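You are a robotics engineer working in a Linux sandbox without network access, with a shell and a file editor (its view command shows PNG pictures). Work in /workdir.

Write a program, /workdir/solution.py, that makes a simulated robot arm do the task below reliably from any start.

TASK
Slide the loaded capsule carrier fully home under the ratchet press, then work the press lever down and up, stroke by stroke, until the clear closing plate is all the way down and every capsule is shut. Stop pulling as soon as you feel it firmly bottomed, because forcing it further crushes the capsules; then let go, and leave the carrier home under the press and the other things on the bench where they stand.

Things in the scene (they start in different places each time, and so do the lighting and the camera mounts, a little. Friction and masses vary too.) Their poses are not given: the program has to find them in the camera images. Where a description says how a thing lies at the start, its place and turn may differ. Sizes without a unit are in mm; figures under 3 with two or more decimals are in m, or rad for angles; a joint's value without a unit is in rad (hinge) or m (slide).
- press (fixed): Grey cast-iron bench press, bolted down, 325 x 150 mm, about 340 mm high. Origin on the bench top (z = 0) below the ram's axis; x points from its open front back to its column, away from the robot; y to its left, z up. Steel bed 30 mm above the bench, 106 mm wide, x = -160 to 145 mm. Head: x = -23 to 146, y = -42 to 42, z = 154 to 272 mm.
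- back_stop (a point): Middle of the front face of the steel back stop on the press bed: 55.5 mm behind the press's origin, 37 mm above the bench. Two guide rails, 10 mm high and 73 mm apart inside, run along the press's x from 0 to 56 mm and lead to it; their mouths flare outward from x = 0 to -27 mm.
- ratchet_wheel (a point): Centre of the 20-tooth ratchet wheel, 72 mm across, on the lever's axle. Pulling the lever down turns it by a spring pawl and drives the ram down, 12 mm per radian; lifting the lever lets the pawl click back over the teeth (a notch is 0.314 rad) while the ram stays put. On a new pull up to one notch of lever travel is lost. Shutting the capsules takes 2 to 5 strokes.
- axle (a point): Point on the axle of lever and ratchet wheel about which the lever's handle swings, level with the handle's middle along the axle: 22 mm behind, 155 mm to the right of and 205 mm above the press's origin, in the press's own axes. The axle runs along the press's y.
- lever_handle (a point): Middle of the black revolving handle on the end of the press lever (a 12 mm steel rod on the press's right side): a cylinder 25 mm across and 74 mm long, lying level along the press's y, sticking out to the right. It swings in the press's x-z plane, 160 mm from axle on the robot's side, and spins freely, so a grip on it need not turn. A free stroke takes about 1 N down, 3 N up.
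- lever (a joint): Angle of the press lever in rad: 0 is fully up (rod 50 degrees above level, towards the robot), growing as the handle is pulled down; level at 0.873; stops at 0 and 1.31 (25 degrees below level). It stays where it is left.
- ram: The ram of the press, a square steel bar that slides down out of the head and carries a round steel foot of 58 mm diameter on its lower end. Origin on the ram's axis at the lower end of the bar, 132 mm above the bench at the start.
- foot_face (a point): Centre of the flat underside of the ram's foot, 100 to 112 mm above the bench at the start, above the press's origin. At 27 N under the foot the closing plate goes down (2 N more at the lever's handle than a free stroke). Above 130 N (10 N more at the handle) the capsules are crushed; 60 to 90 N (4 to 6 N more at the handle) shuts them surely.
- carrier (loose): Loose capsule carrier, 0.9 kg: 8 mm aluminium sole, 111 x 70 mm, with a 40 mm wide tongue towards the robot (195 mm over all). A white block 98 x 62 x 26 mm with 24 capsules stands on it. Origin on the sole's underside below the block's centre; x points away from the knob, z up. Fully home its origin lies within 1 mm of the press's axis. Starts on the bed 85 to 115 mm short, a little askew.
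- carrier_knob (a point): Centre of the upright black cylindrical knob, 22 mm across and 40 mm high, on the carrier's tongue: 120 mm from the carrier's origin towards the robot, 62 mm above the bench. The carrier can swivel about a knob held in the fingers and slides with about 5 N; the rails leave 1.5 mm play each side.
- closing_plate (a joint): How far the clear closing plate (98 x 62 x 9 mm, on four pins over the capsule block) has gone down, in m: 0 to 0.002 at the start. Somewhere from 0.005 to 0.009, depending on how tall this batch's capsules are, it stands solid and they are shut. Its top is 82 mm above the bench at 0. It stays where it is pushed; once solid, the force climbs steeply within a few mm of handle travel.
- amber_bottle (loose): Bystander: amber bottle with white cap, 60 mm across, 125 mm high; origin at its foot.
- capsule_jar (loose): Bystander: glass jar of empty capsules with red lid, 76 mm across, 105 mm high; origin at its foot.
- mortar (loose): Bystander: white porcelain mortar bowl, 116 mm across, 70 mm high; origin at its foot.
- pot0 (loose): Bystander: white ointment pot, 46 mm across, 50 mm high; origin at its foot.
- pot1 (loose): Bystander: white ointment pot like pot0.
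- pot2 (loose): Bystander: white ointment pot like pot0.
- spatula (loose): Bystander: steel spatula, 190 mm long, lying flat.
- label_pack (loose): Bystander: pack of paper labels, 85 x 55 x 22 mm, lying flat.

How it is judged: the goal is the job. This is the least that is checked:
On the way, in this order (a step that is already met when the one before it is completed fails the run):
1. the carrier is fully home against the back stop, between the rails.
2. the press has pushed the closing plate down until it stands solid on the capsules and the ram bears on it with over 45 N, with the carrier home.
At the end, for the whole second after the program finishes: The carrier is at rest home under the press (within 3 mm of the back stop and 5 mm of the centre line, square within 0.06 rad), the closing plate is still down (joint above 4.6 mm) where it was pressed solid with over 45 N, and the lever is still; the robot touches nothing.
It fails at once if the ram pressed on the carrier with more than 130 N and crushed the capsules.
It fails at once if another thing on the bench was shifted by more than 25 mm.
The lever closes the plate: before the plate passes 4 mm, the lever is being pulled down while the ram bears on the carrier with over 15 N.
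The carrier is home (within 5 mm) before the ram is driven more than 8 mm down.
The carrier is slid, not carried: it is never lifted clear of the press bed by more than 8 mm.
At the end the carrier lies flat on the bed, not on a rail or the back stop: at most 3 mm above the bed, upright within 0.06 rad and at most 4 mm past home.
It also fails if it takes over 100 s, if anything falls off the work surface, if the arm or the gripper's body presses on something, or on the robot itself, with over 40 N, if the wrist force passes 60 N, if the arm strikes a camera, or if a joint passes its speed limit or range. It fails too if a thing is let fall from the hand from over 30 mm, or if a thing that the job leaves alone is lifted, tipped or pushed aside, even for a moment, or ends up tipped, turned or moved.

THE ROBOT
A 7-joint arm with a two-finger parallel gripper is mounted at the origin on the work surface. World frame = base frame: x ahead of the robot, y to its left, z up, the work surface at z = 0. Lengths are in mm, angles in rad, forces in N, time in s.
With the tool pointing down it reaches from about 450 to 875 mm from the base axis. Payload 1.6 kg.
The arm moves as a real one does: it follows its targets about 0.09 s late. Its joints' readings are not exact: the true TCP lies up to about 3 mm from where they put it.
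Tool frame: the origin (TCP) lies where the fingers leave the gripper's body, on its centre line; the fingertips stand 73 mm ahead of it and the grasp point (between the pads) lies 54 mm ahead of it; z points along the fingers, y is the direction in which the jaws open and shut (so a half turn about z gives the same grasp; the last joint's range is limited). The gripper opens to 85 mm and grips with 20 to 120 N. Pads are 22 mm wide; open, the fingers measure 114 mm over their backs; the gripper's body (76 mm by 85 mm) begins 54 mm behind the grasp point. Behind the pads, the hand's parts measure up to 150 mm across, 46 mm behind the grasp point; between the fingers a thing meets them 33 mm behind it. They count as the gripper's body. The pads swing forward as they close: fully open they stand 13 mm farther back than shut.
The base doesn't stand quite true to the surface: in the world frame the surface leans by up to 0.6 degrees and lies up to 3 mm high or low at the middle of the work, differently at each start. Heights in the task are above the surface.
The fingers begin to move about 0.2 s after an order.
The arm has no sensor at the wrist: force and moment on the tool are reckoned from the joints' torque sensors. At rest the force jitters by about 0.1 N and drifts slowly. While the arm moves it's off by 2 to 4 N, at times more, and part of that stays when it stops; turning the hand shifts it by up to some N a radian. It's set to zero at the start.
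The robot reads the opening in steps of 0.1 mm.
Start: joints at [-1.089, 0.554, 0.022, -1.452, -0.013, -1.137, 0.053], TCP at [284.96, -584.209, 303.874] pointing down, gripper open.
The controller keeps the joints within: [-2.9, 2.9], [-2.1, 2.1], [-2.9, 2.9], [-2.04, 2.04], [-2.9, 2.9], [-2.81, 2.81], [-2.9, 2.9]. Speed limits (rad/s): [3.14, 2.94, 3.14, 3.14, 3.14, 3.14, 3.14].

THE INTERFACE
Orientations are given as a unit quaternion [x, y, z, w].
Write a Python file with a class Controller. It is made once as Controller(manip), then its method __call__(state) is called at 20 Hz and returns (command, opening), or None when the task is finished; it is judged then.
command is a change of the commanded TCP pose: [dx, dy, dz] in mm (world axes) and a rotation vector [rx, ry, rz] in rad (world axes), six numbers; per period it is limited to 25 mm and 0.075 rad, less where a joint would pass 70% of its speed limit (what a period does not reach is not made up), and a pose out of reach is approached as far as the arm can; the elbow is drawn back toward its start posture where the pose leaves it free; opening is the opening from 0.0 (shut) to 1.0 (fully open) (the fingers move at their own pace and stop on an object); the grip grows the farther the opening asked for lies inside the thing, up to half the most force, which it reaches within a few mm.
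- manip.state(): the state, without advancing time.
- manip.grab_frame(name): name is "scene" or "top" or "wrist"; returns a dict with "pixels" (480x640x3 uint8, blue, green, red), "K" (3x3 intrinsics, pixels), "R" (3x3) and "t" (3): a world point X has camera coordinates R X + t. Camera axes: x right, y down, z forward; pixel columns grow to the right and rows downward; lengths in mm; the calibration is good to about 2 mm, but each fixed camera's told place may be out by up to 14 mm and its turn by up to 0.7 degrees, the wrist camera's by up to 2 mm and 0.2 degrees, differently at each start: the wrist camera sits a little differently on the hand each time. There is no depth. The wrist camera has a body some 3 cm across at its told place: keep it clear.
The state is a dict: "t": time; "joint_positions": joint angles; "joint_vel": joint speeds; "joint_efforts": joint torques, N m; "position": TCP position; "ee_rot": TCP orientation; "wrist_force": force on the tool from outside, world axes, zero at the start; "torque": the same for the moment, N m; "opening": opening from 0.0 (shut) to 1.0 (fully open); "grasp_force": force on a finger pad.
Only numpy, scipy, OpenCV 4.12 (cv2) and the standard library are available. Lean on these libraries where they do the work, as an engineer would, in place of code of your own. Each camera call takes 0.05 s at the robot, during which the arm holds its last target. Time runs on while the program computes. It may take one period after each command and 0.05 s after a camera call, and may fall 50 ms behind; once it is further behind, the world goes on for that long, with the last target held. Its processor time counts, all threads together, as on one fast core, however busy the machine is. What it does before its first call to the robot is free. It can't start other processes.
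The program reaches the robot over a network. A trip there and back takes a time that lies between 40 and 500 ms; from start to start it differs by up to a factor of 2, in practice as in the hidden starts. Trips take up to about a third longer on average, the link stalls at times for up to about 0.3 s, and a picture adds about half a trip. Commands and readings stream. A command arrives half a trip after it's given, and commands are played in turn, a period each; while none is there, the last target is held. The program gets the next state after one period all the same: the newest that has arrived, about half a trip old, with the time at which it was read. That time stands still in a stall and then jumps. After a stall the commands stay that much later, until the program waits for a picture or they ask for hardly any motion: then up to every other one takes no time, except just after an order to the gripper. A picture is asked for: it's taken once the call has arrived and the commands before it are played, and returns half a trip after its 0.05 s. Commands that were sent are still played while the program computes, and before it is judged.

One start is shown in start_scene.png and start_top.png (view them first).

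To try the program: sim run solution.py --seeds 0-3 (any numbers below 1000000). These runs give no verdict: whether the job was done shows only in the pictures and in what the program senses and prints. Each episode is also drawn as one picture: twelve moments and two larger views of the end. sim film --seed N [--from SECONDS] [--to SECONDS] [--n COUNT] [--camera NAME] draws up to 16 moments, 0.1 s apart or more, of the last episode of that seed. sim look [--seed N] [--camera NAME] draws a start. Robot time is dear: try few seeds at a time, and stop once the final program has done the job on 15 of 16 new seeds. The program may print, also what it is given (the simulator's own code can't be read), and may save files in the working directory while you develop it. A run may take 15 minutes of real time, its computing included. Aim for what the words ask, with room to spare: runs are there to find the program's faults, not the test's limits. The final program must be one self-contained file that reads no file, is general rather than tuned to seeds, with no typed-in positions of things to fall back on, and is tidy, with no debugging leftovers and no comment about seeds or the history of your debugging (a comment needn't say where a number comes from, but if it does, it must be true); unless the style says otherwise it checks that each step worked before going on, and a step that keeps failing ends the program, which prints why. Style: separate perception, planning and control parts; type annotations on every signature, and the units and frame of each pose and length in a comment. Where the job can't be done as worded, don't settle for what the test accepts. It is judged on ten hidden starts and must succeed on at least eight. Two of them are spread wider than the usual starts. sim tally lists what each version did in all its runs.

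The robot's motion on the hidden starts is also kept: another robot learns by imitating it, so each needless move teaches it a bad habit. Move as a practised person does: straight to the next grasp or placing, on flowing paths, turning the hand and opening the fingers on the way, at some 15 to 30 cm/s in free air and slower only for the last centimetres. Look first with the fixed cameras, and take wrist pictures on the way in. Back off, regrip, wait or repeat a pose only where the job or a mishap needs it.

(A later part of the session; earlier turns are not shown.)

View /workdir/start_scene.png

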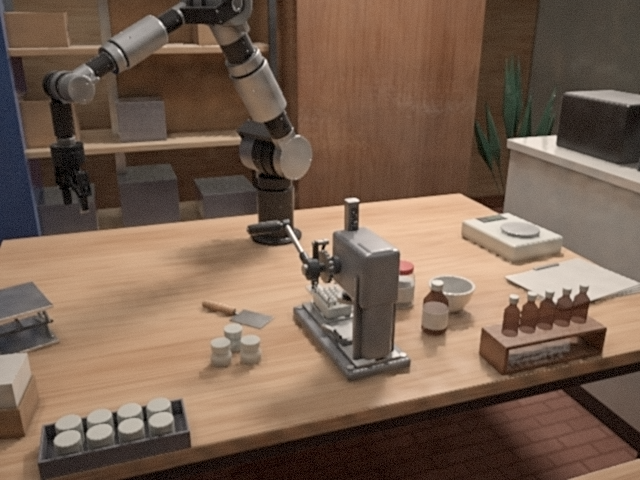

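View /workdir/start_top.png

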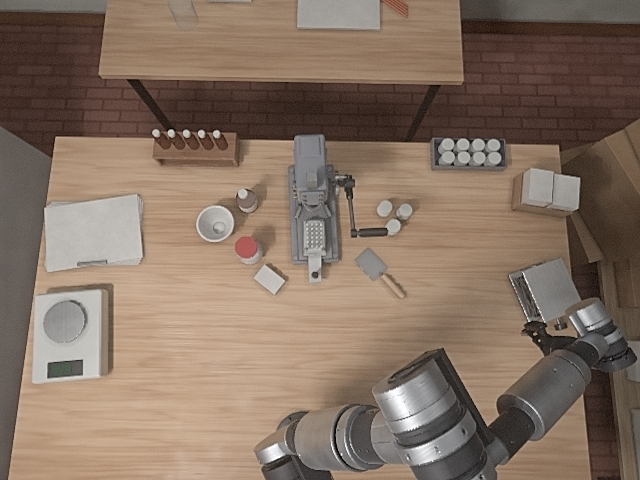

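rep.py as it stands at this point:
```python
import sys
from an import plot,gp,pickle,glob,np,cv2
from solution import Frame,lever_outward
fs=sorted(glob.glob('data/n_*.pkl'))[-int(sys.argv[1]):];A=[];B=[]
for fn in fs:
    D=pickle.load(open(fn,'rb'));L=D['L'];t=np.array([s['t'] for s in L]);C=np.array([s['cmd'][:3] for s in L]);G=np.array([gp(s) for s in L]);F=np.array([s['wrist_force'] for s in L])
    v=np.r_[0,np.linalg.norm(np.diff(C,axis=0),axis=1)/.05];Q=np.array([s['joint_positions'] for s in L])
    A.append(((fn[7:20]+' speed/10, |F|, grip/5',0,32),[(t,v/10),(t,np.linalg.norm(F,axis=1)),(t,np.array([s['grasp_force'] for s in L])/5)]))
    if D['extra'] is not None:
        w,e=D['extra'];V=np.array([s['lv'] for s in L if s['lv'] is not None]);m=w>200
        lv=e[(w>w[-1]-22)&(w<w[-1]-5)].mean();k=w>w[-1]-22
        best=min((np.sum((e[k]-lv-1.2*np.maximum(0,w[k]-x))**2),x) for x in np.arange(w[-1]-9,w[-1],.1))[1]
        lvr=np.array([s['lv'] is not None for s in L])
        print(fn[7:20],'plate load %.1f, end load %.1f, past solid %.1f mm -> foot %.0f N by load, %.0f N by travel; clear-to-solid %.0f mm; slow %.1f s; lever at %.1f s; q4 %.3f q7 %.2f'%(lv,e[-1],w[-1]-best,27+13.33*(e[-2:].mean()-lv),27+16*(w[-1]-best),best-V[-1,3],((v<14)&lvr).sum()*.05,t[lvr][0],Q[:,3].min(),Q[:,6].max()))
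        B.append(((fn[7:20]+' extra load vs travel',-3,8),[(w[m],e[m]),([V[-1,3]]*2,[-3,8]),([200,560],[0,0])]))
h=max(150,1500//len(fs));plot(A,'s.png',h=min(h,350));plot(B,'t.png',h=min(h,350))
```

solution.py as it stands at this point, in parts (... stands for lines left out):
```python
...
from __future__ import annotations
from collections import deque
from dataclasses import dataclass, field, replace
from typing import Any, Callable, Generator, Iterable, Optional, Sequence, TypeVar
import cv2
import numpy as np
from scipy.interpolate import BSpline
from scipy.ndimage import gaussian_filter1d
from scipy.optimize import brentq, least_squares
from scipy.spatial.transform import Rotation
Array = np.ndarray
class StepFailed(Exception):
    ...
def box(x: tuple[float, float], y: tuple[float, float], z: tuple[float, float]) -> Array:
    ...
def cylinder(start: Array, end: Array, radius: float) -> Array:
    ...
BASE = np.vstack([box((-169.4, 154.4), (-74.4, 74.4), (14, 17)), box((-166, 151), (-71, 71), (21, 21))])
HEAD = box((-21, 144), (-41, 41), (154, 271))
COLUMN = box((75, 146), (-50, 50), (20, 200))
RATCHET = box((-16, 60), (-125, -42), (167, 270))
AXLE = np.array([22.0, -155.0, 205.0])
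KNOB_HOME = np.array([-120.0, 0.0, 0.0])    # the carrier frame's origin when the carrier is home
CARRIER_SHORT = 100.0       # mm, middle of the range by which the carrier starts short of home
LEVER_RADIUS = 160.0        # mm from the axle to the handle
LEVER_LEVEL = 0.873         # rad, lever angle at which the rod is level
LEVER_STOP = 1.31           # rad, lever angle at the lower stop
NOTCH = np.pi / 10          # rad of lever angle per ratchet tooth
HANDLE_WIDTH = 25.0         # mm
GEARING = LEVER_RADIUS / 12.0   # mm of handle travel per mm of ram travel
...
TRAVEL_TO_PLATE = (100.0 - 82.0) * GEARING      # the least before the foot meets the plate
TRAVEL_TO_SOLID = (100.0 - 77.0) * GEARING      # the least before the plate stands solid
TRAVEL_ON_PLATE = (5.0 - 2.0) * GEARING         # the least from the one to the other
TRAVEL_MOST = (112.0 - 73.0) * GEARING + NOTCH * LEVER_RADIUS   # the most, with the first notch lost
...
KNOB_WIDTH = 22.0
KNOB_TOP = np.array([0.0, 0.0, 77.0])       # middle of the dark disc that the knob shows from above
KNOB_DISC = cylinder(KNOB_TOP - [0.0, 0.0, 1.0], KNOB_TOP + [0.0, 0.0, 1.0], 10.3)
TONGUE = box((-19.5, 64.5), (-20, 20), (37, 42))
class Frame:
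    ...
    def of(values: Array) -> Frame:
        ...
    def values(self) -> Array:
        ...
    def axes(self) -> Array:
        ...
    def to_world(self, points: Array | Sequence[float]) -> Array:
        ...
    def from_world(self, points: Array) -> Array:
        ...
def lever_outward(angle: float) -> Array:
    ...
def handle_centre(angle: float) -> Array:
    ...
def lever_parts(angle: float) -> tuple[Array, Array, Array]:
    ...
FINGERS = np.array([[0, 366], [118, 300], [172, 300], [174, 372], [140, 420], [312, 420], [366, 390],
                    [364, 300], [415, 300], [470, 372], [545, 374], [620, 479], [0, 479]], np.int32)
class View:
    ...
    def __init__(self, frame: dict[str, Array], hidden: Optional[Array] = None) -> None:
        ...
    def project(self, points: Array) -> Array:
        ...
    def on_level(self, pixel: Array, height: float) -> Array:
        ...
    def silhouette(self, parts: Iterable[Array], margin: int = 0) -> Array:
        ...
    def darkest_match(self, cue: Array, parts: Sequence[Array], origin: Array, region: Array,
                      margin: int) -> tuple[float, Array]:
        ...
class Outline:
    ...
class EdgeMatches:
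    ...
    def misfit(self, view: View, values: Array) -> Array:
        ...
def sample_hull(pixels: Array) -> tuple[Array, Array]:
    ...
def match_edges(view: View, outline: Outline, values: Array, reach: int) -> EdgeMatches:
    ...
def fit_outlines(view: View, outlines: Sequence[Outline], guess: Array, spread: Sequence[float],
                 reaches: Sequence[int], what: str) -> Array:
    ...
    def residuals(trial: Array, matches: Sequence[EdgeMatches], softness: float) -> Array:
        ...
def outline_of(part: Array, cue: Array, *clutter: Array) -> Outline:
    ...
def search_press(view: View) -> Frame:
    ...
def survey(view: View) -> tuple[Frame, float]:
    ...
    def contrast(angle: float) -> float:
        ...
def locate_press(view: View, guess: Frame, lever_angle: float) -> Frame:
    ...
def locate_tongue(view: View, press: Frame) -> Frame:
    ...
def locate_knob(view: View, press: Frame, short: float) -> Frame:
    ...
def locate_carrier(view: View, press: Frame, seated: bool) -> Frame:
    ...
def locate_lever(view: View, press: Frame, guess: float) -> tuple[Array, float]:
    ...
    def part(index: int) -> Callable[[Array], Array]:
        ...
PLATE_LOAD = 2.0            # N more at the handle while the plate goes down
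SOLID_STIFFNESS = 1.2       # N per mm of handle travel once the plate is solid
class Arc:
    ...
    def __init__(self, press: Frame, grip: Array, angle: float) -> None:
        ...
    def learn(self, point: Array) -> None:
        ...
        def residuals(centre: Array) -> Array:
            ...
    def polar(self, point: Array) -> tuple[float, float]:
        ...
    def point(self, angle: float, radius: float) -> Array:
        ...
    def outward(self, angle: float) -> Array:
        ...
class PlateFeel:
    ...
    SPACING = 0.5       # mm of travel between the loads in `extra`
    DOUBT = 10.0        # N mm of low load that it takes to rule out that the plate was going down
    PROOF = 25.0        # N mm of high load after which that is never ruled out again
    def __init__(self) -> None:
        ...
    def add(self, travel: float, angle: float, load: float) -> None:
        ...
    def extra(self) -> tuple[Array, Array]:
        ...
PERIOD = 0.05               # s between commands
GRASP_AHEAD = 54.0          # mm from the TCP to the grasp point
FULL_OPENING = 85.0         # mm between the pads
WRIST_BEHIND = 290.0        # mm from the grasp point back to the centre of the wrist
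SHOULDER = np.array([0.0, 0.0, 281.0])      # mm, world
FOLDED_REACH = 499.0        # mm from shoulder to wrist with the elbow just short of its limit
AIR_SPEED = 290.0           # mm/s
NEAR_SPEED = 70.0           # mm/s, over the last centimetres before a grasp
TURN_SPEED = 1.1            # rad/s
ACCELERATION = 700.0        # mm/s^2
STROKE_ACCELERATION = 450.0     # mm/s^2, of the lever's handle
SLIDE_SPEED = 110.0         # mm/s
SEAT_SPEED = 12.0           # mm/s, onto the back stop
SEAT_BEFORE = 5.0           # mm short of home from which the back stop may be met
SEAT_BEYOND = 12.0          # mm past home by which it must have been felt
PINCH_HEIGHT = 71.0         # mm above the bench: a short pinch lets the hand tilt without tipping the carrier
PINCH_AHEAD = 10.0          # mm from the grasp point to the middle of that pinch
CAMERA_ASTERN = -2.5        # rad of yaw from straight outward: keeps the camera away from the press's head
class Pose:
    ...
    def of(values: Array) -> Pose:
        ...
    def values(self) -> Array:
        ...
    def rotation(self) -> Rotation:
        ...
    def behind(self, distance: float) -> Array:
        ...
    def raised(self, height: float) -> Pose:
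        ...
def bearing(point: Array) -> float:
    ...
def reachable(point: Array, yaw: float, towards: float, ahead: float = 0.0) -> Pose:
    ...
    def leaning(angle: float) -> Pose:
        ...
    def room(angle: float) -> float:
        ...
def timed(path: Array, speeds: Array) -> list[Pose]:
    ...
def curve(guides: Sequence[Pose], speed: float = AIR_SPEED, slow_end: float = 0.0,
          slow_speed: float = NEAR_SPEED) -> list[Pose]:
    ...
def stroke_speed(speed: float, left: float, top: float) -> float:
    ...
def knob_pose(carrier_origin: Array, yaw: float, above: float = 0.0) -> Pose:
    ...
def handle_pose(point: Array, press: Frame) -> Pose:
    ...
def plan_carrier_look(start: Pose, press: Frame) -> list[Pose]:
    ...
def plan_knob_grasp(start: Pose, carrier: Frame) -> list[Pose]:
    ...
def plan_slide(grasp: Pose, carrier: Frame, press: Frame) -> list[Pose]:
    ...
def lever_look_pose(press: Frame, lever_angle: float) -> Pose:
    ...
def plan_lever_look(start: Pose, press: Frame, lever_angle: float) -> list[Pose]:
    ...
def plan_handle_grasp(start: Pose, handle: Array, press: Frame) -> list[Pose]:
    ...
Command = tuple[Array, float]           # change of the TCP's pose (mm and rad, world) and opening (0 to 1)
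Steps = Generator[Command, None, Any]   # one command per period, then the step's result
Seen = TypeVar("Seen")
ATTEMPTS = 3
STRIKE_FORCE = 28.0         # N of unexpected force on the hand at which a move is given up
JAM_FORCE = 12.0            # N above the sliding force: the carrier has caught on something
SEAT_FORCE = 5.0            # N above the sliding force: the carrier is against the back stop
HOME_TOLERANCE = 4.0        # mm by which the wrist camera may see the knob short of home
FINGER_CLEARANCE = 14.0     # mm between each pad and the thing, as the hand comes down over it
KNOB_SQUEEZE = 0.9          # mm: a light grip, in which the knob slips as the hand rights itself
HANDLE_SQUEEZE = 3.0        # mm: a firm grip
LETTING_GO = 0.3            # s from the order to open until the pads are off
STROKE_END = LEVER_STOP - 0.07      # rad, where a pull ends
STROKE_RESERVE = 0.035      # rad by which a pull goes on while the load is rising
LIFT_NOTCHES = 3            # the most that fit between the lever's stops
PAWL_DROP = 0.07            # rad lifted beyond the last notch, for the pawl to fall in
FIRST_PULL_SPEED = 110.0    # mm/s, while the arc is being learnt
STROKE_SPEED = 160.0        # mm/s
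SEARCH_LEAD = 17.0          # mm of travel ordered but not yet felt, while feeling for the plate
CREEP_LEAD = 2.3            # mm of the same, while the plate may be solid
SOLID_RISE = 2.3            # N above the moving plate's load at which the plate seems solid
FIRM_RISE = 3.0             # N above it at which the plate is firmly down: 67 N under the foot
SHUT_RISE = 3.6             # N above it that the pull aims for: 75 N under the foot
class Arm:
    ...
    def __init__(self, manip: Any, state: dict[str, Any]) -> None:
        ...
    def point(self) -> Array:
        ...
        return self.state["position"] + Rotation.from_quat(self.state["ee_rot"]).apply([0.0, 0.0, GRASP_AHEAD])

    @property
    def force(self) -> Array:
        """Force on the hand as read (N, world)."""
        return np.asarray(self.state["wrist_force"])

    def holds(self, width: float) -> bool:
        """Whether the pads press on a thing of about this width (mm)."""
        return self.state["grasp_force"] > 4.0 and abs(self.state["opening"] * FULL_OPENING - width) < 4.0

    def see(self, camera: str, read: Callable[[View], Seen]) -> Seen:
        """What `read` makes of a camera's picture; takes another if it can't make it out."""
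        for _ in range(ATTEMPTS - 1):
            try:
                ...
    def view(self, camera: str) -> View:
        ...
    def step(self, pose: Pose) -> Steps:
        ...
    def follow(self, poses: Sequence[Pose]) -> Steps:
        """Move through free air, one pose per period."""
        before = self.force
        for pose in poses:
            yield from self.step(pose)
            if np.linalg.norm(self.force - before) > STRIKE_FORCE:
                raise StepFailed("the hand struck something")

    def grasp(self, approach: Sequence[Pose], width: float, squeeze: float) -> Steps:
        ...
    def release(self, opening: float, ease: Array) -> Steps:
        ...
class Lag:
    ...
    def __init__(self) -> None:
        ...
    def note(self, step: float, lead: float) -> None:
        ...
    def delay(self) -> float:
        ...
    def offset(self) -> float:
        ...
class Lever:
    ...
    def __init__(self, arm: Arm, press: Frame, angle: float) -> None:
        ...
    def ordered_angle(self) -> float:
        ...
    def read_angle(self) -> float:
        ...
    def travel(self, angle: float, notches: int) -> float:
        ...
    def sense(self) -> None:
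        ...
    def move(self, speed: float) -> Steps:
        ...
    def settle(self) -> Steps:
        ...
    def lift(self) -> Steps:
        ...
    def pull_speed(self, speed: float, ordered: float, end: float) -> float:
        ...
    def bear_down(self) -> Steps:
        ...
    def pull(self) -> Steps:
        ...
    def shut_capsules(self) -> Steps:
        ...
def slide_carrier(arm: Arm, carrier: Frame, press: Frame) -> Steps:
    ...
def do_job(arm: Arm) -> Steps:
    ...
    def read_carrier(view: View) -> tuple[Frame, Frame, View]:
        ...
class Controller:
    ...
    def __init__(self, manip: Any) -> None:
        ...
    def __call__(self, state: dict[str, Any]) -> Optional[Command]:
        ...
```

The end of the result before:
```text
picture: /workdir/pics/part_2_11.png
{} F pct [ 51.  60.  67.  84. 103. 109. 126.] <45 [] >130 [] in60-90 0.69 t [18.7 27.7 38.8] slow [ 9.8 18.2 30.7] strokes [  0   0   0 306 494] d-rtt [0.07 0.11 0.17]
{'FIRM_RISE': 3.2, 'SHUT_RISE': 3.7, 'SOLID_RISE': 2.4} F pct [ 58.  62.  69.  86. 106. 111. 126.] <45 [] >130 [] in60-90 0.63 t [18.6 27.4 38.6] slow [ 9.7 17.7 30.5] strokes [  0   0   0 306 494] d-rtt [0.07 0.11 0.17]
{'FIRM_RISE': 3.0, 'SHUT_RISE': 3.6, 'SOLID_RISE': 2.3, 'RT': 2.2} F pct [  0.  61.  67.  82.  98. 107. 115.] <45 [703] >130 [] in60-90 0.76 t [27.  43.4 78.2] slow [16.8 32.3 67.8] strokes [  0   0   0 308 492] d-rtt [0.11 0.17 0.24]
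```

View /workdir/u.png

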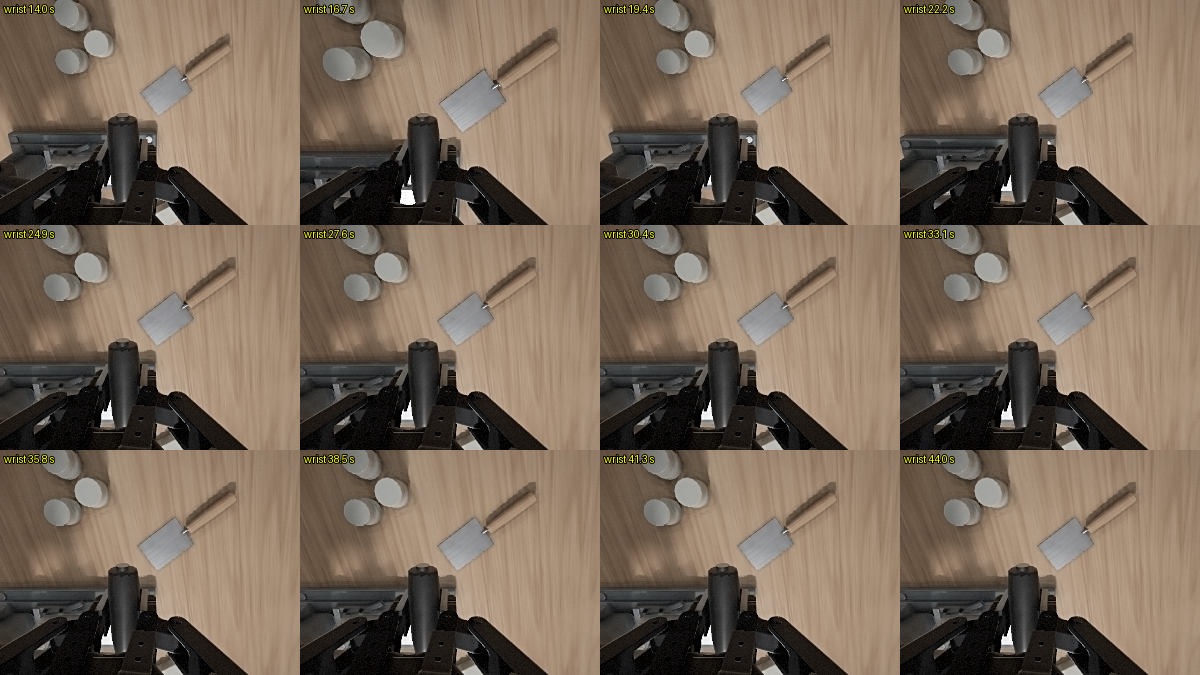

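```bash
cd /workdir; sed -i 's/^SHUT_RISE = 3.6 \(.*\)75 N/SHUT_RISE = 3.4 \172 N/' solution.py; grep -n "_RISE =" solution.py; cat solution.py part_dev.py > exp.py; sim run exp.py --seeds 11,12,27,32; python3 rep.py 4
```

View /workdir/s.png

View /workdir/t.png

```text
641:SOLID_RISE = 2.3            # N above the moving plate's load at which the plate seems solid
642:FIRM_RISE = 3.0             # N above it at which the plate is firmly down: 67 N under the foot
643:SHUT_RISE = 3.4             # N above it that the pull aims for: 72 N under the foot
seed 11: ran (26.78 s, 0.18 s of it while the program computed)
  peaks (forces smoothed over 0.04 s; joint_speed as a share of its limit): {'wrist_N': 23.86, 'joint_speed': 0.43}
  printed:
    press [659.76  55.27   0.23  -0.19] carrier [-230.33   11.58] -0.063 False
    press [660.94  53.22   0.67  -0.19] carrier [-122.24   -0.2 ] 0.000 True
    Done: the plate bottomed on stroke 3.
    n_1799221649382_15894 q0 0.050/0.024 deepest 431 clear 394 rise 3.2 delay 0.25 off 3.7
seed 12: ran (9.68 s, 0.08 s of it while the program computed)
  peaks (forces smoothed over 0.04 s; joint_speed as a share of its limit): {'wrist_N': 24.36, 'joint_speed': 0.34}
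  printed:
    press [663.72 132.94   3.38  -0.13] carrier [-222.43    2.98] -0.056 False
    Stopped: the hand struck something.
seed 27: ran (28.64 s, 0.07 s of it while the program computed)
  peaks (forces smoothed over 0.04 s; joint_speed as a share of its limit): {'wrist_N': 23.21, 'joint_speed': 0.43}
  printed:
    press [ 614.31 -131.63    1.61   -0.07] carrier [-206.2     8.03] -0.025 False
    press [ 614.79 -134.38    2.97   -0.07] carrier [-120.9    -0.98] 0.000 True
    Done: the plate bottomed on stroke 3.
    n_1799221650448_15897 q0 0.021/0.019 deepest 454 clear 387 rise 3.4 delay 0.20 off 1.8
seed 32: ran (25.58 s, 0.07 s of it while the program computed)
  peaks (forces smoothed over 0.04 s; joint_speed as a share of its limit): {'wrist_N': 19.61, 'joint_speed': 0.43}
  printed:
    press [634.52 138.65   3.88  -0.07] carrier [-214.58    2.65] 0.018 False
    press [634.26 136.32   5.    -0.07] carrier [-122.15   -1.27] -0.000 True
    Done: the plate bottomed on stroke 3.
    n_1799221650539_15900 q0 0.601/0.575 deepest 359 clear 316 rise 3.8 delay 0.25 off 2.9
seed 11 drawn, picture: /workdir/pics/film_20_11.png
seed 12 drawn, picture: /workdir/pics/film_20_12.png
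seed 27 drawn, picture: /workdir/pics/film_20_27.png
seed 32 drawn, picture: /workdir/pics/film_20_32.png
4 run
1799221649382 plate load 1.7, end load 5.5, past solid 2.7 mm -> foot 69 N by load, 70 N by travel; clear-to-solid 34 mm; slow 6.5 s; lever at 11.0 s; q4 -2.033 q7 2.63
1799221650448 plate load 2.1, end load 6.3, past solid 2.9 mm -> foot 72 N by load, 73 N by travel; clear-to-solid 63 mm; slow 9.5 s; lever at 10.0 s; q4 -2.009 q7 2.68
1799221650539 plate load 1.6, end load 5.9, past solid 3.3 mm -> foot 80 N by load, 80 N by travel; clear-to-solid 39 mm; slow 7.2 s; lever at 10.4 s; q4 -2.035 q7 2.58
```

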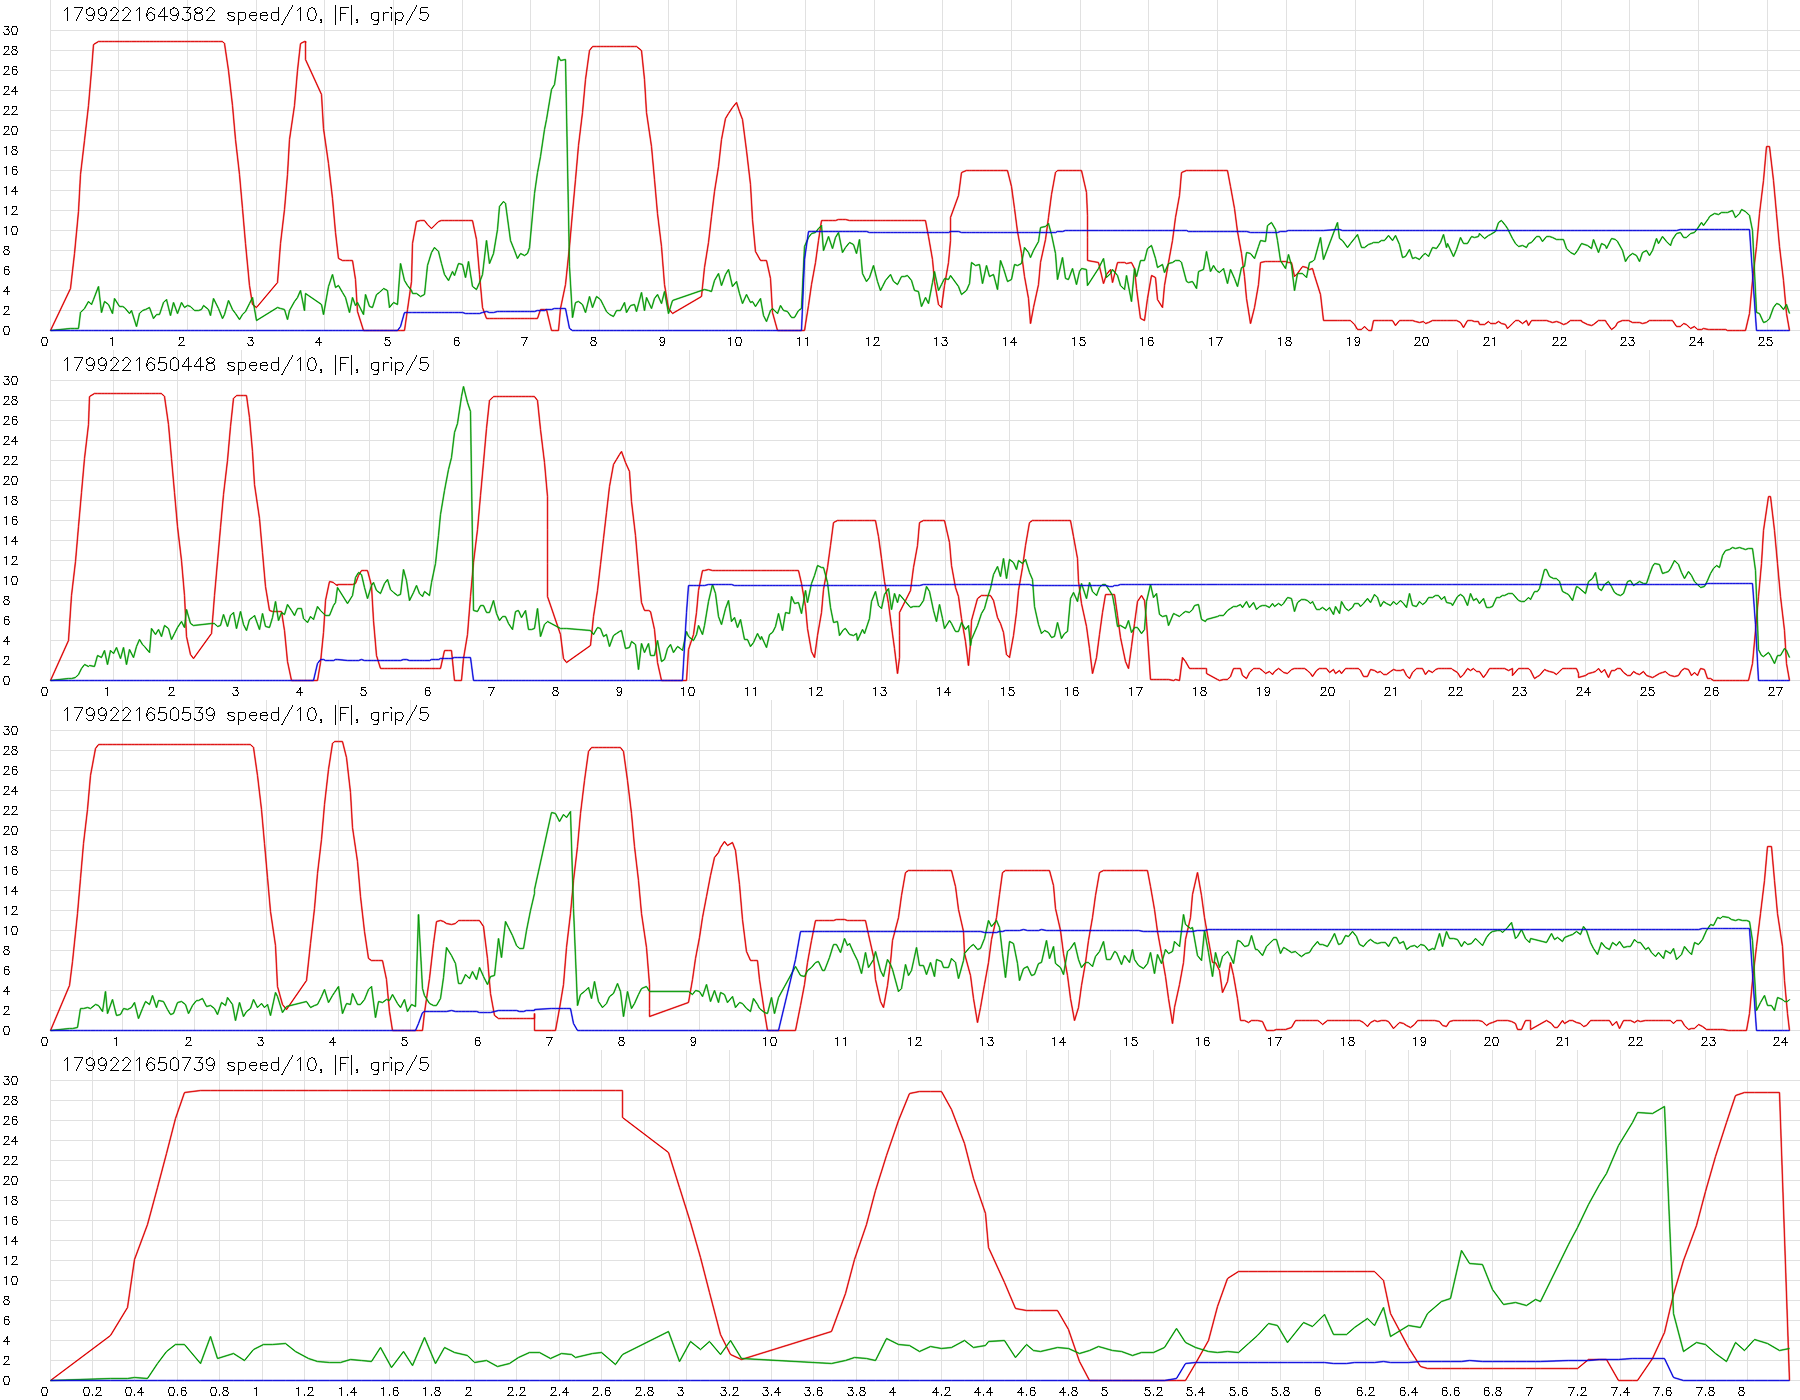

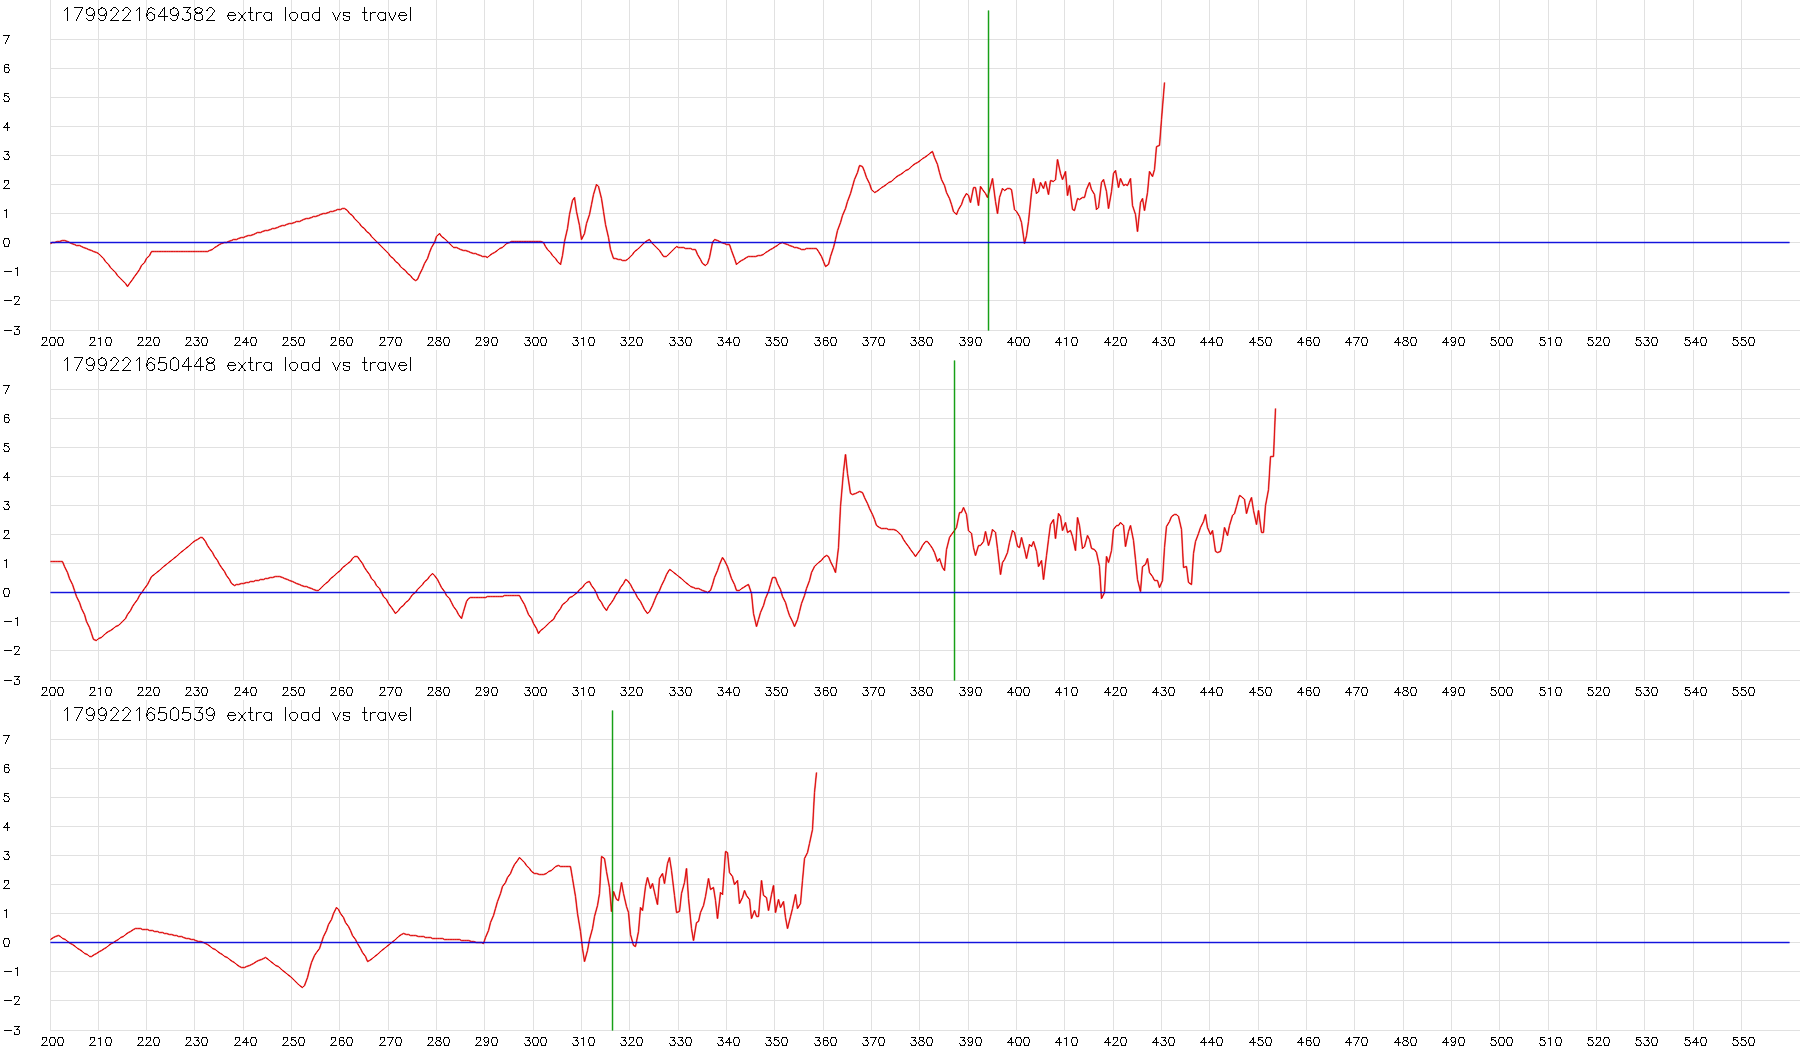

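```bash
cd /workdir; python3 - <<'E'
p=open('solution.py').read()
def R(a,b):
    global p
    assert a in p,a
    p=p.replace(a,b)
R('''        before = self.force
        for pose in poses:
            yield from self.step(pose)
            if np.linalg.norm(self.force - before) > STRIKE_FORCE:
''','''        for pose in poses:
            yield from self.step(pose)
            if not self.gripping and np.linalg.norm(self.force - self.idle_force) > STRIKE_FORCE:
''')
R('''    def holds(self, width: float) -> bool:
        """Whether the pads press on a thing of about this width (mm)."""
        return self.state["grasp_force"] > 4.0 and abs(''','''    @property
    def gripping(self) -> bool:
        """Whether the pads are read to press on something."""
        return self.state["grasp_force"] > 4.0

    def holds(self, width: float) -> bool:
        """Whether the pads press on a thing of about this width (mm)."""
        return self.gripping and abs(''')
open('solution.py','w').write(p)
E
cat > geo.py <<'E'
from solution import *
r=np.random.default_rng(0);np.set_printoptions(precision=2,suppress=True,linewidth=200)
def hand(p,op):  # spheres: tool x,y,z (from grasp point), radius
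    w=op/2
    S=[(0,0,-z,43) for z in range(95,260,25)]+[(0,0,-290,60),(79,21,-123,24)]+[(0,s*(w+7),8,13) for s in(1,-1)]+[(0,s*(w+12),-15,15) for s in(1,-1)]+[(0,s*(min(w+17,57)),-48,18) for s in(1,-1)]
    S=np.array(S,float);return p.rotation.apply(S[:,:3])+p.point,S[:,3]
def dbox(X,lo,hi): return np.linalg.norm(np.maximum(0,np.maximum(np.array(lo)-X,X-np.array(hi))),axis=1)
def dseg(X,a,b):
    t=np.clip((X-a)@(b-a)/((b-a)@(b-a)),0,1);return np.linalg.norm(X-a-t[:,None]*(b-a),axis=1)
def clear(p,op,P,q,handle=True):
    X,R=hand(p,op);X=P.from_world(X);h=handle_centre(q);e=h+[0,50,0]
    d=[dbox(X,(-28,-42,154),(146,42,272)),dbox(X,(-12,-12,132),(12,12,342)),dseg(X,AXLE+[0,50,0],e)-6,dseg(X,e+[0,-2,0],e+[0,2,0])-13,dbox(X,(-16,-125,167),(60,-42,250)),dbox(X,(-29,-29,100),(29,29,130))]
    if handle:d.append(dseg(X,h+[0,-30,0],h+[0,37,0])-12.5)
    return (np.min(d,0)-R).min()
res={}
for i in range(500):
    P=Frame(np.array([r.uniform(590,740),r.uniform(-200,200),0]),r.uniform(-.33,.33));q=r.uniform(0,.8)
    Pt=Frame(P.origin+np.r_[r.uniform(-22,22,2),0],P.yaw+r.uniform(-.02,.02));C=Frame(P.to_world([r.uniform(-242,-200),r.uniform(-16,16),0]),P.yaw+r.uniform(-.1,.1))
    s=Pose(np.array([285,-584,250.]),-1.117)
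    try:
        a=plan_carrier_look(s,Pt);b=plan_knob_grasp(a[-1],C);c=plan_slide(b[-1],C,P);c=[x for x in c if P.from_world(x.point)[0]<-116];d=plan_lever_look(c[-1],P,q);e=plan_handle_grasp(d[-1],P.to_world(handle_centre(q)),P)
        b2=plan_knob_grasp(d[-1],Frame(P.to_world([r.uniform(-200,-124),0,0]),P.yaw))
    except StepFailed as x: print(x,P.values);continue
    st=[replace(e[-1],point=P.to_world(handle_centre(k))) for k in np.linspace(0,1.28,14)]
    for n,L,op in (('look',a,85),('knob',b,50),('slide',c,22),('up',d,85),('handle',e,53),('reknob',b2,50),('stroke',st,25)):
        reach=min(np.linalg.norm(x.behind(290)-SHOULDER) for x in L)
        cl=min(clear(x,op,P,q,n!='handle') for x in L) if n!='stroke' else min(clear(x,op,P,k,False) for x,k in zip(L,np.linspace(0,1.28,14)))
        q7=max(bearing(x.behind(290))-x.yaw for x in L)
        res.setdefault(n,[]).append((reach,cl,q7,max(np.linalg.norm(x.lean) for x in L),*P.values[[0,1,3]],q))
for n,R in res.items():
    R=np.array(R);print(n,'reach',np.percentile(R[:,0],[0,5]),'clear',np.percentile(R[:,1],[0,5]),R[R[:,1].argmin(),4:],'q7 %.2f lean %.2f'%(R[:,2].max(),R[:,3].max()))
E
python3 geo.py
```

```text
look reach [463.71 477.87] clear [21.59 34.66] [ 633.43 -111.8    -0.3     0.66] q7 2.10 lean 0.34
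knob reach [495.05 496.36] clear [22.94 46.3 ] [590.56 -63.55   0.22   0.06] q7 2.70 lean 0.58
slide reach [498.67 498.87] clear [-0.32 29.44] [676.45 173.61  -0.3    0.78] q7 2.74 lean 0.58
up reach [499.11 503.37] clear [-10.23  12.9 ] [590.41 142.96  -0.31   0.58] q7 2.84 lean 0.06
handle reach [518.4  551.64] clear [22.72 24.45] [594.42 179.57  -0.19   0.07] q7 2.83 lean 0.19
reknob reach [496.81 499.  ] clear [18.94 24.61] [688.91 156.82  -0.26   0.55] q7 2.84 lean 0.39
stroke reach [497.82 498.65] clear [26.42 26.42] [ 622.33 -131.68    0.23    0.27] q7 2.09 lean 0.19
```

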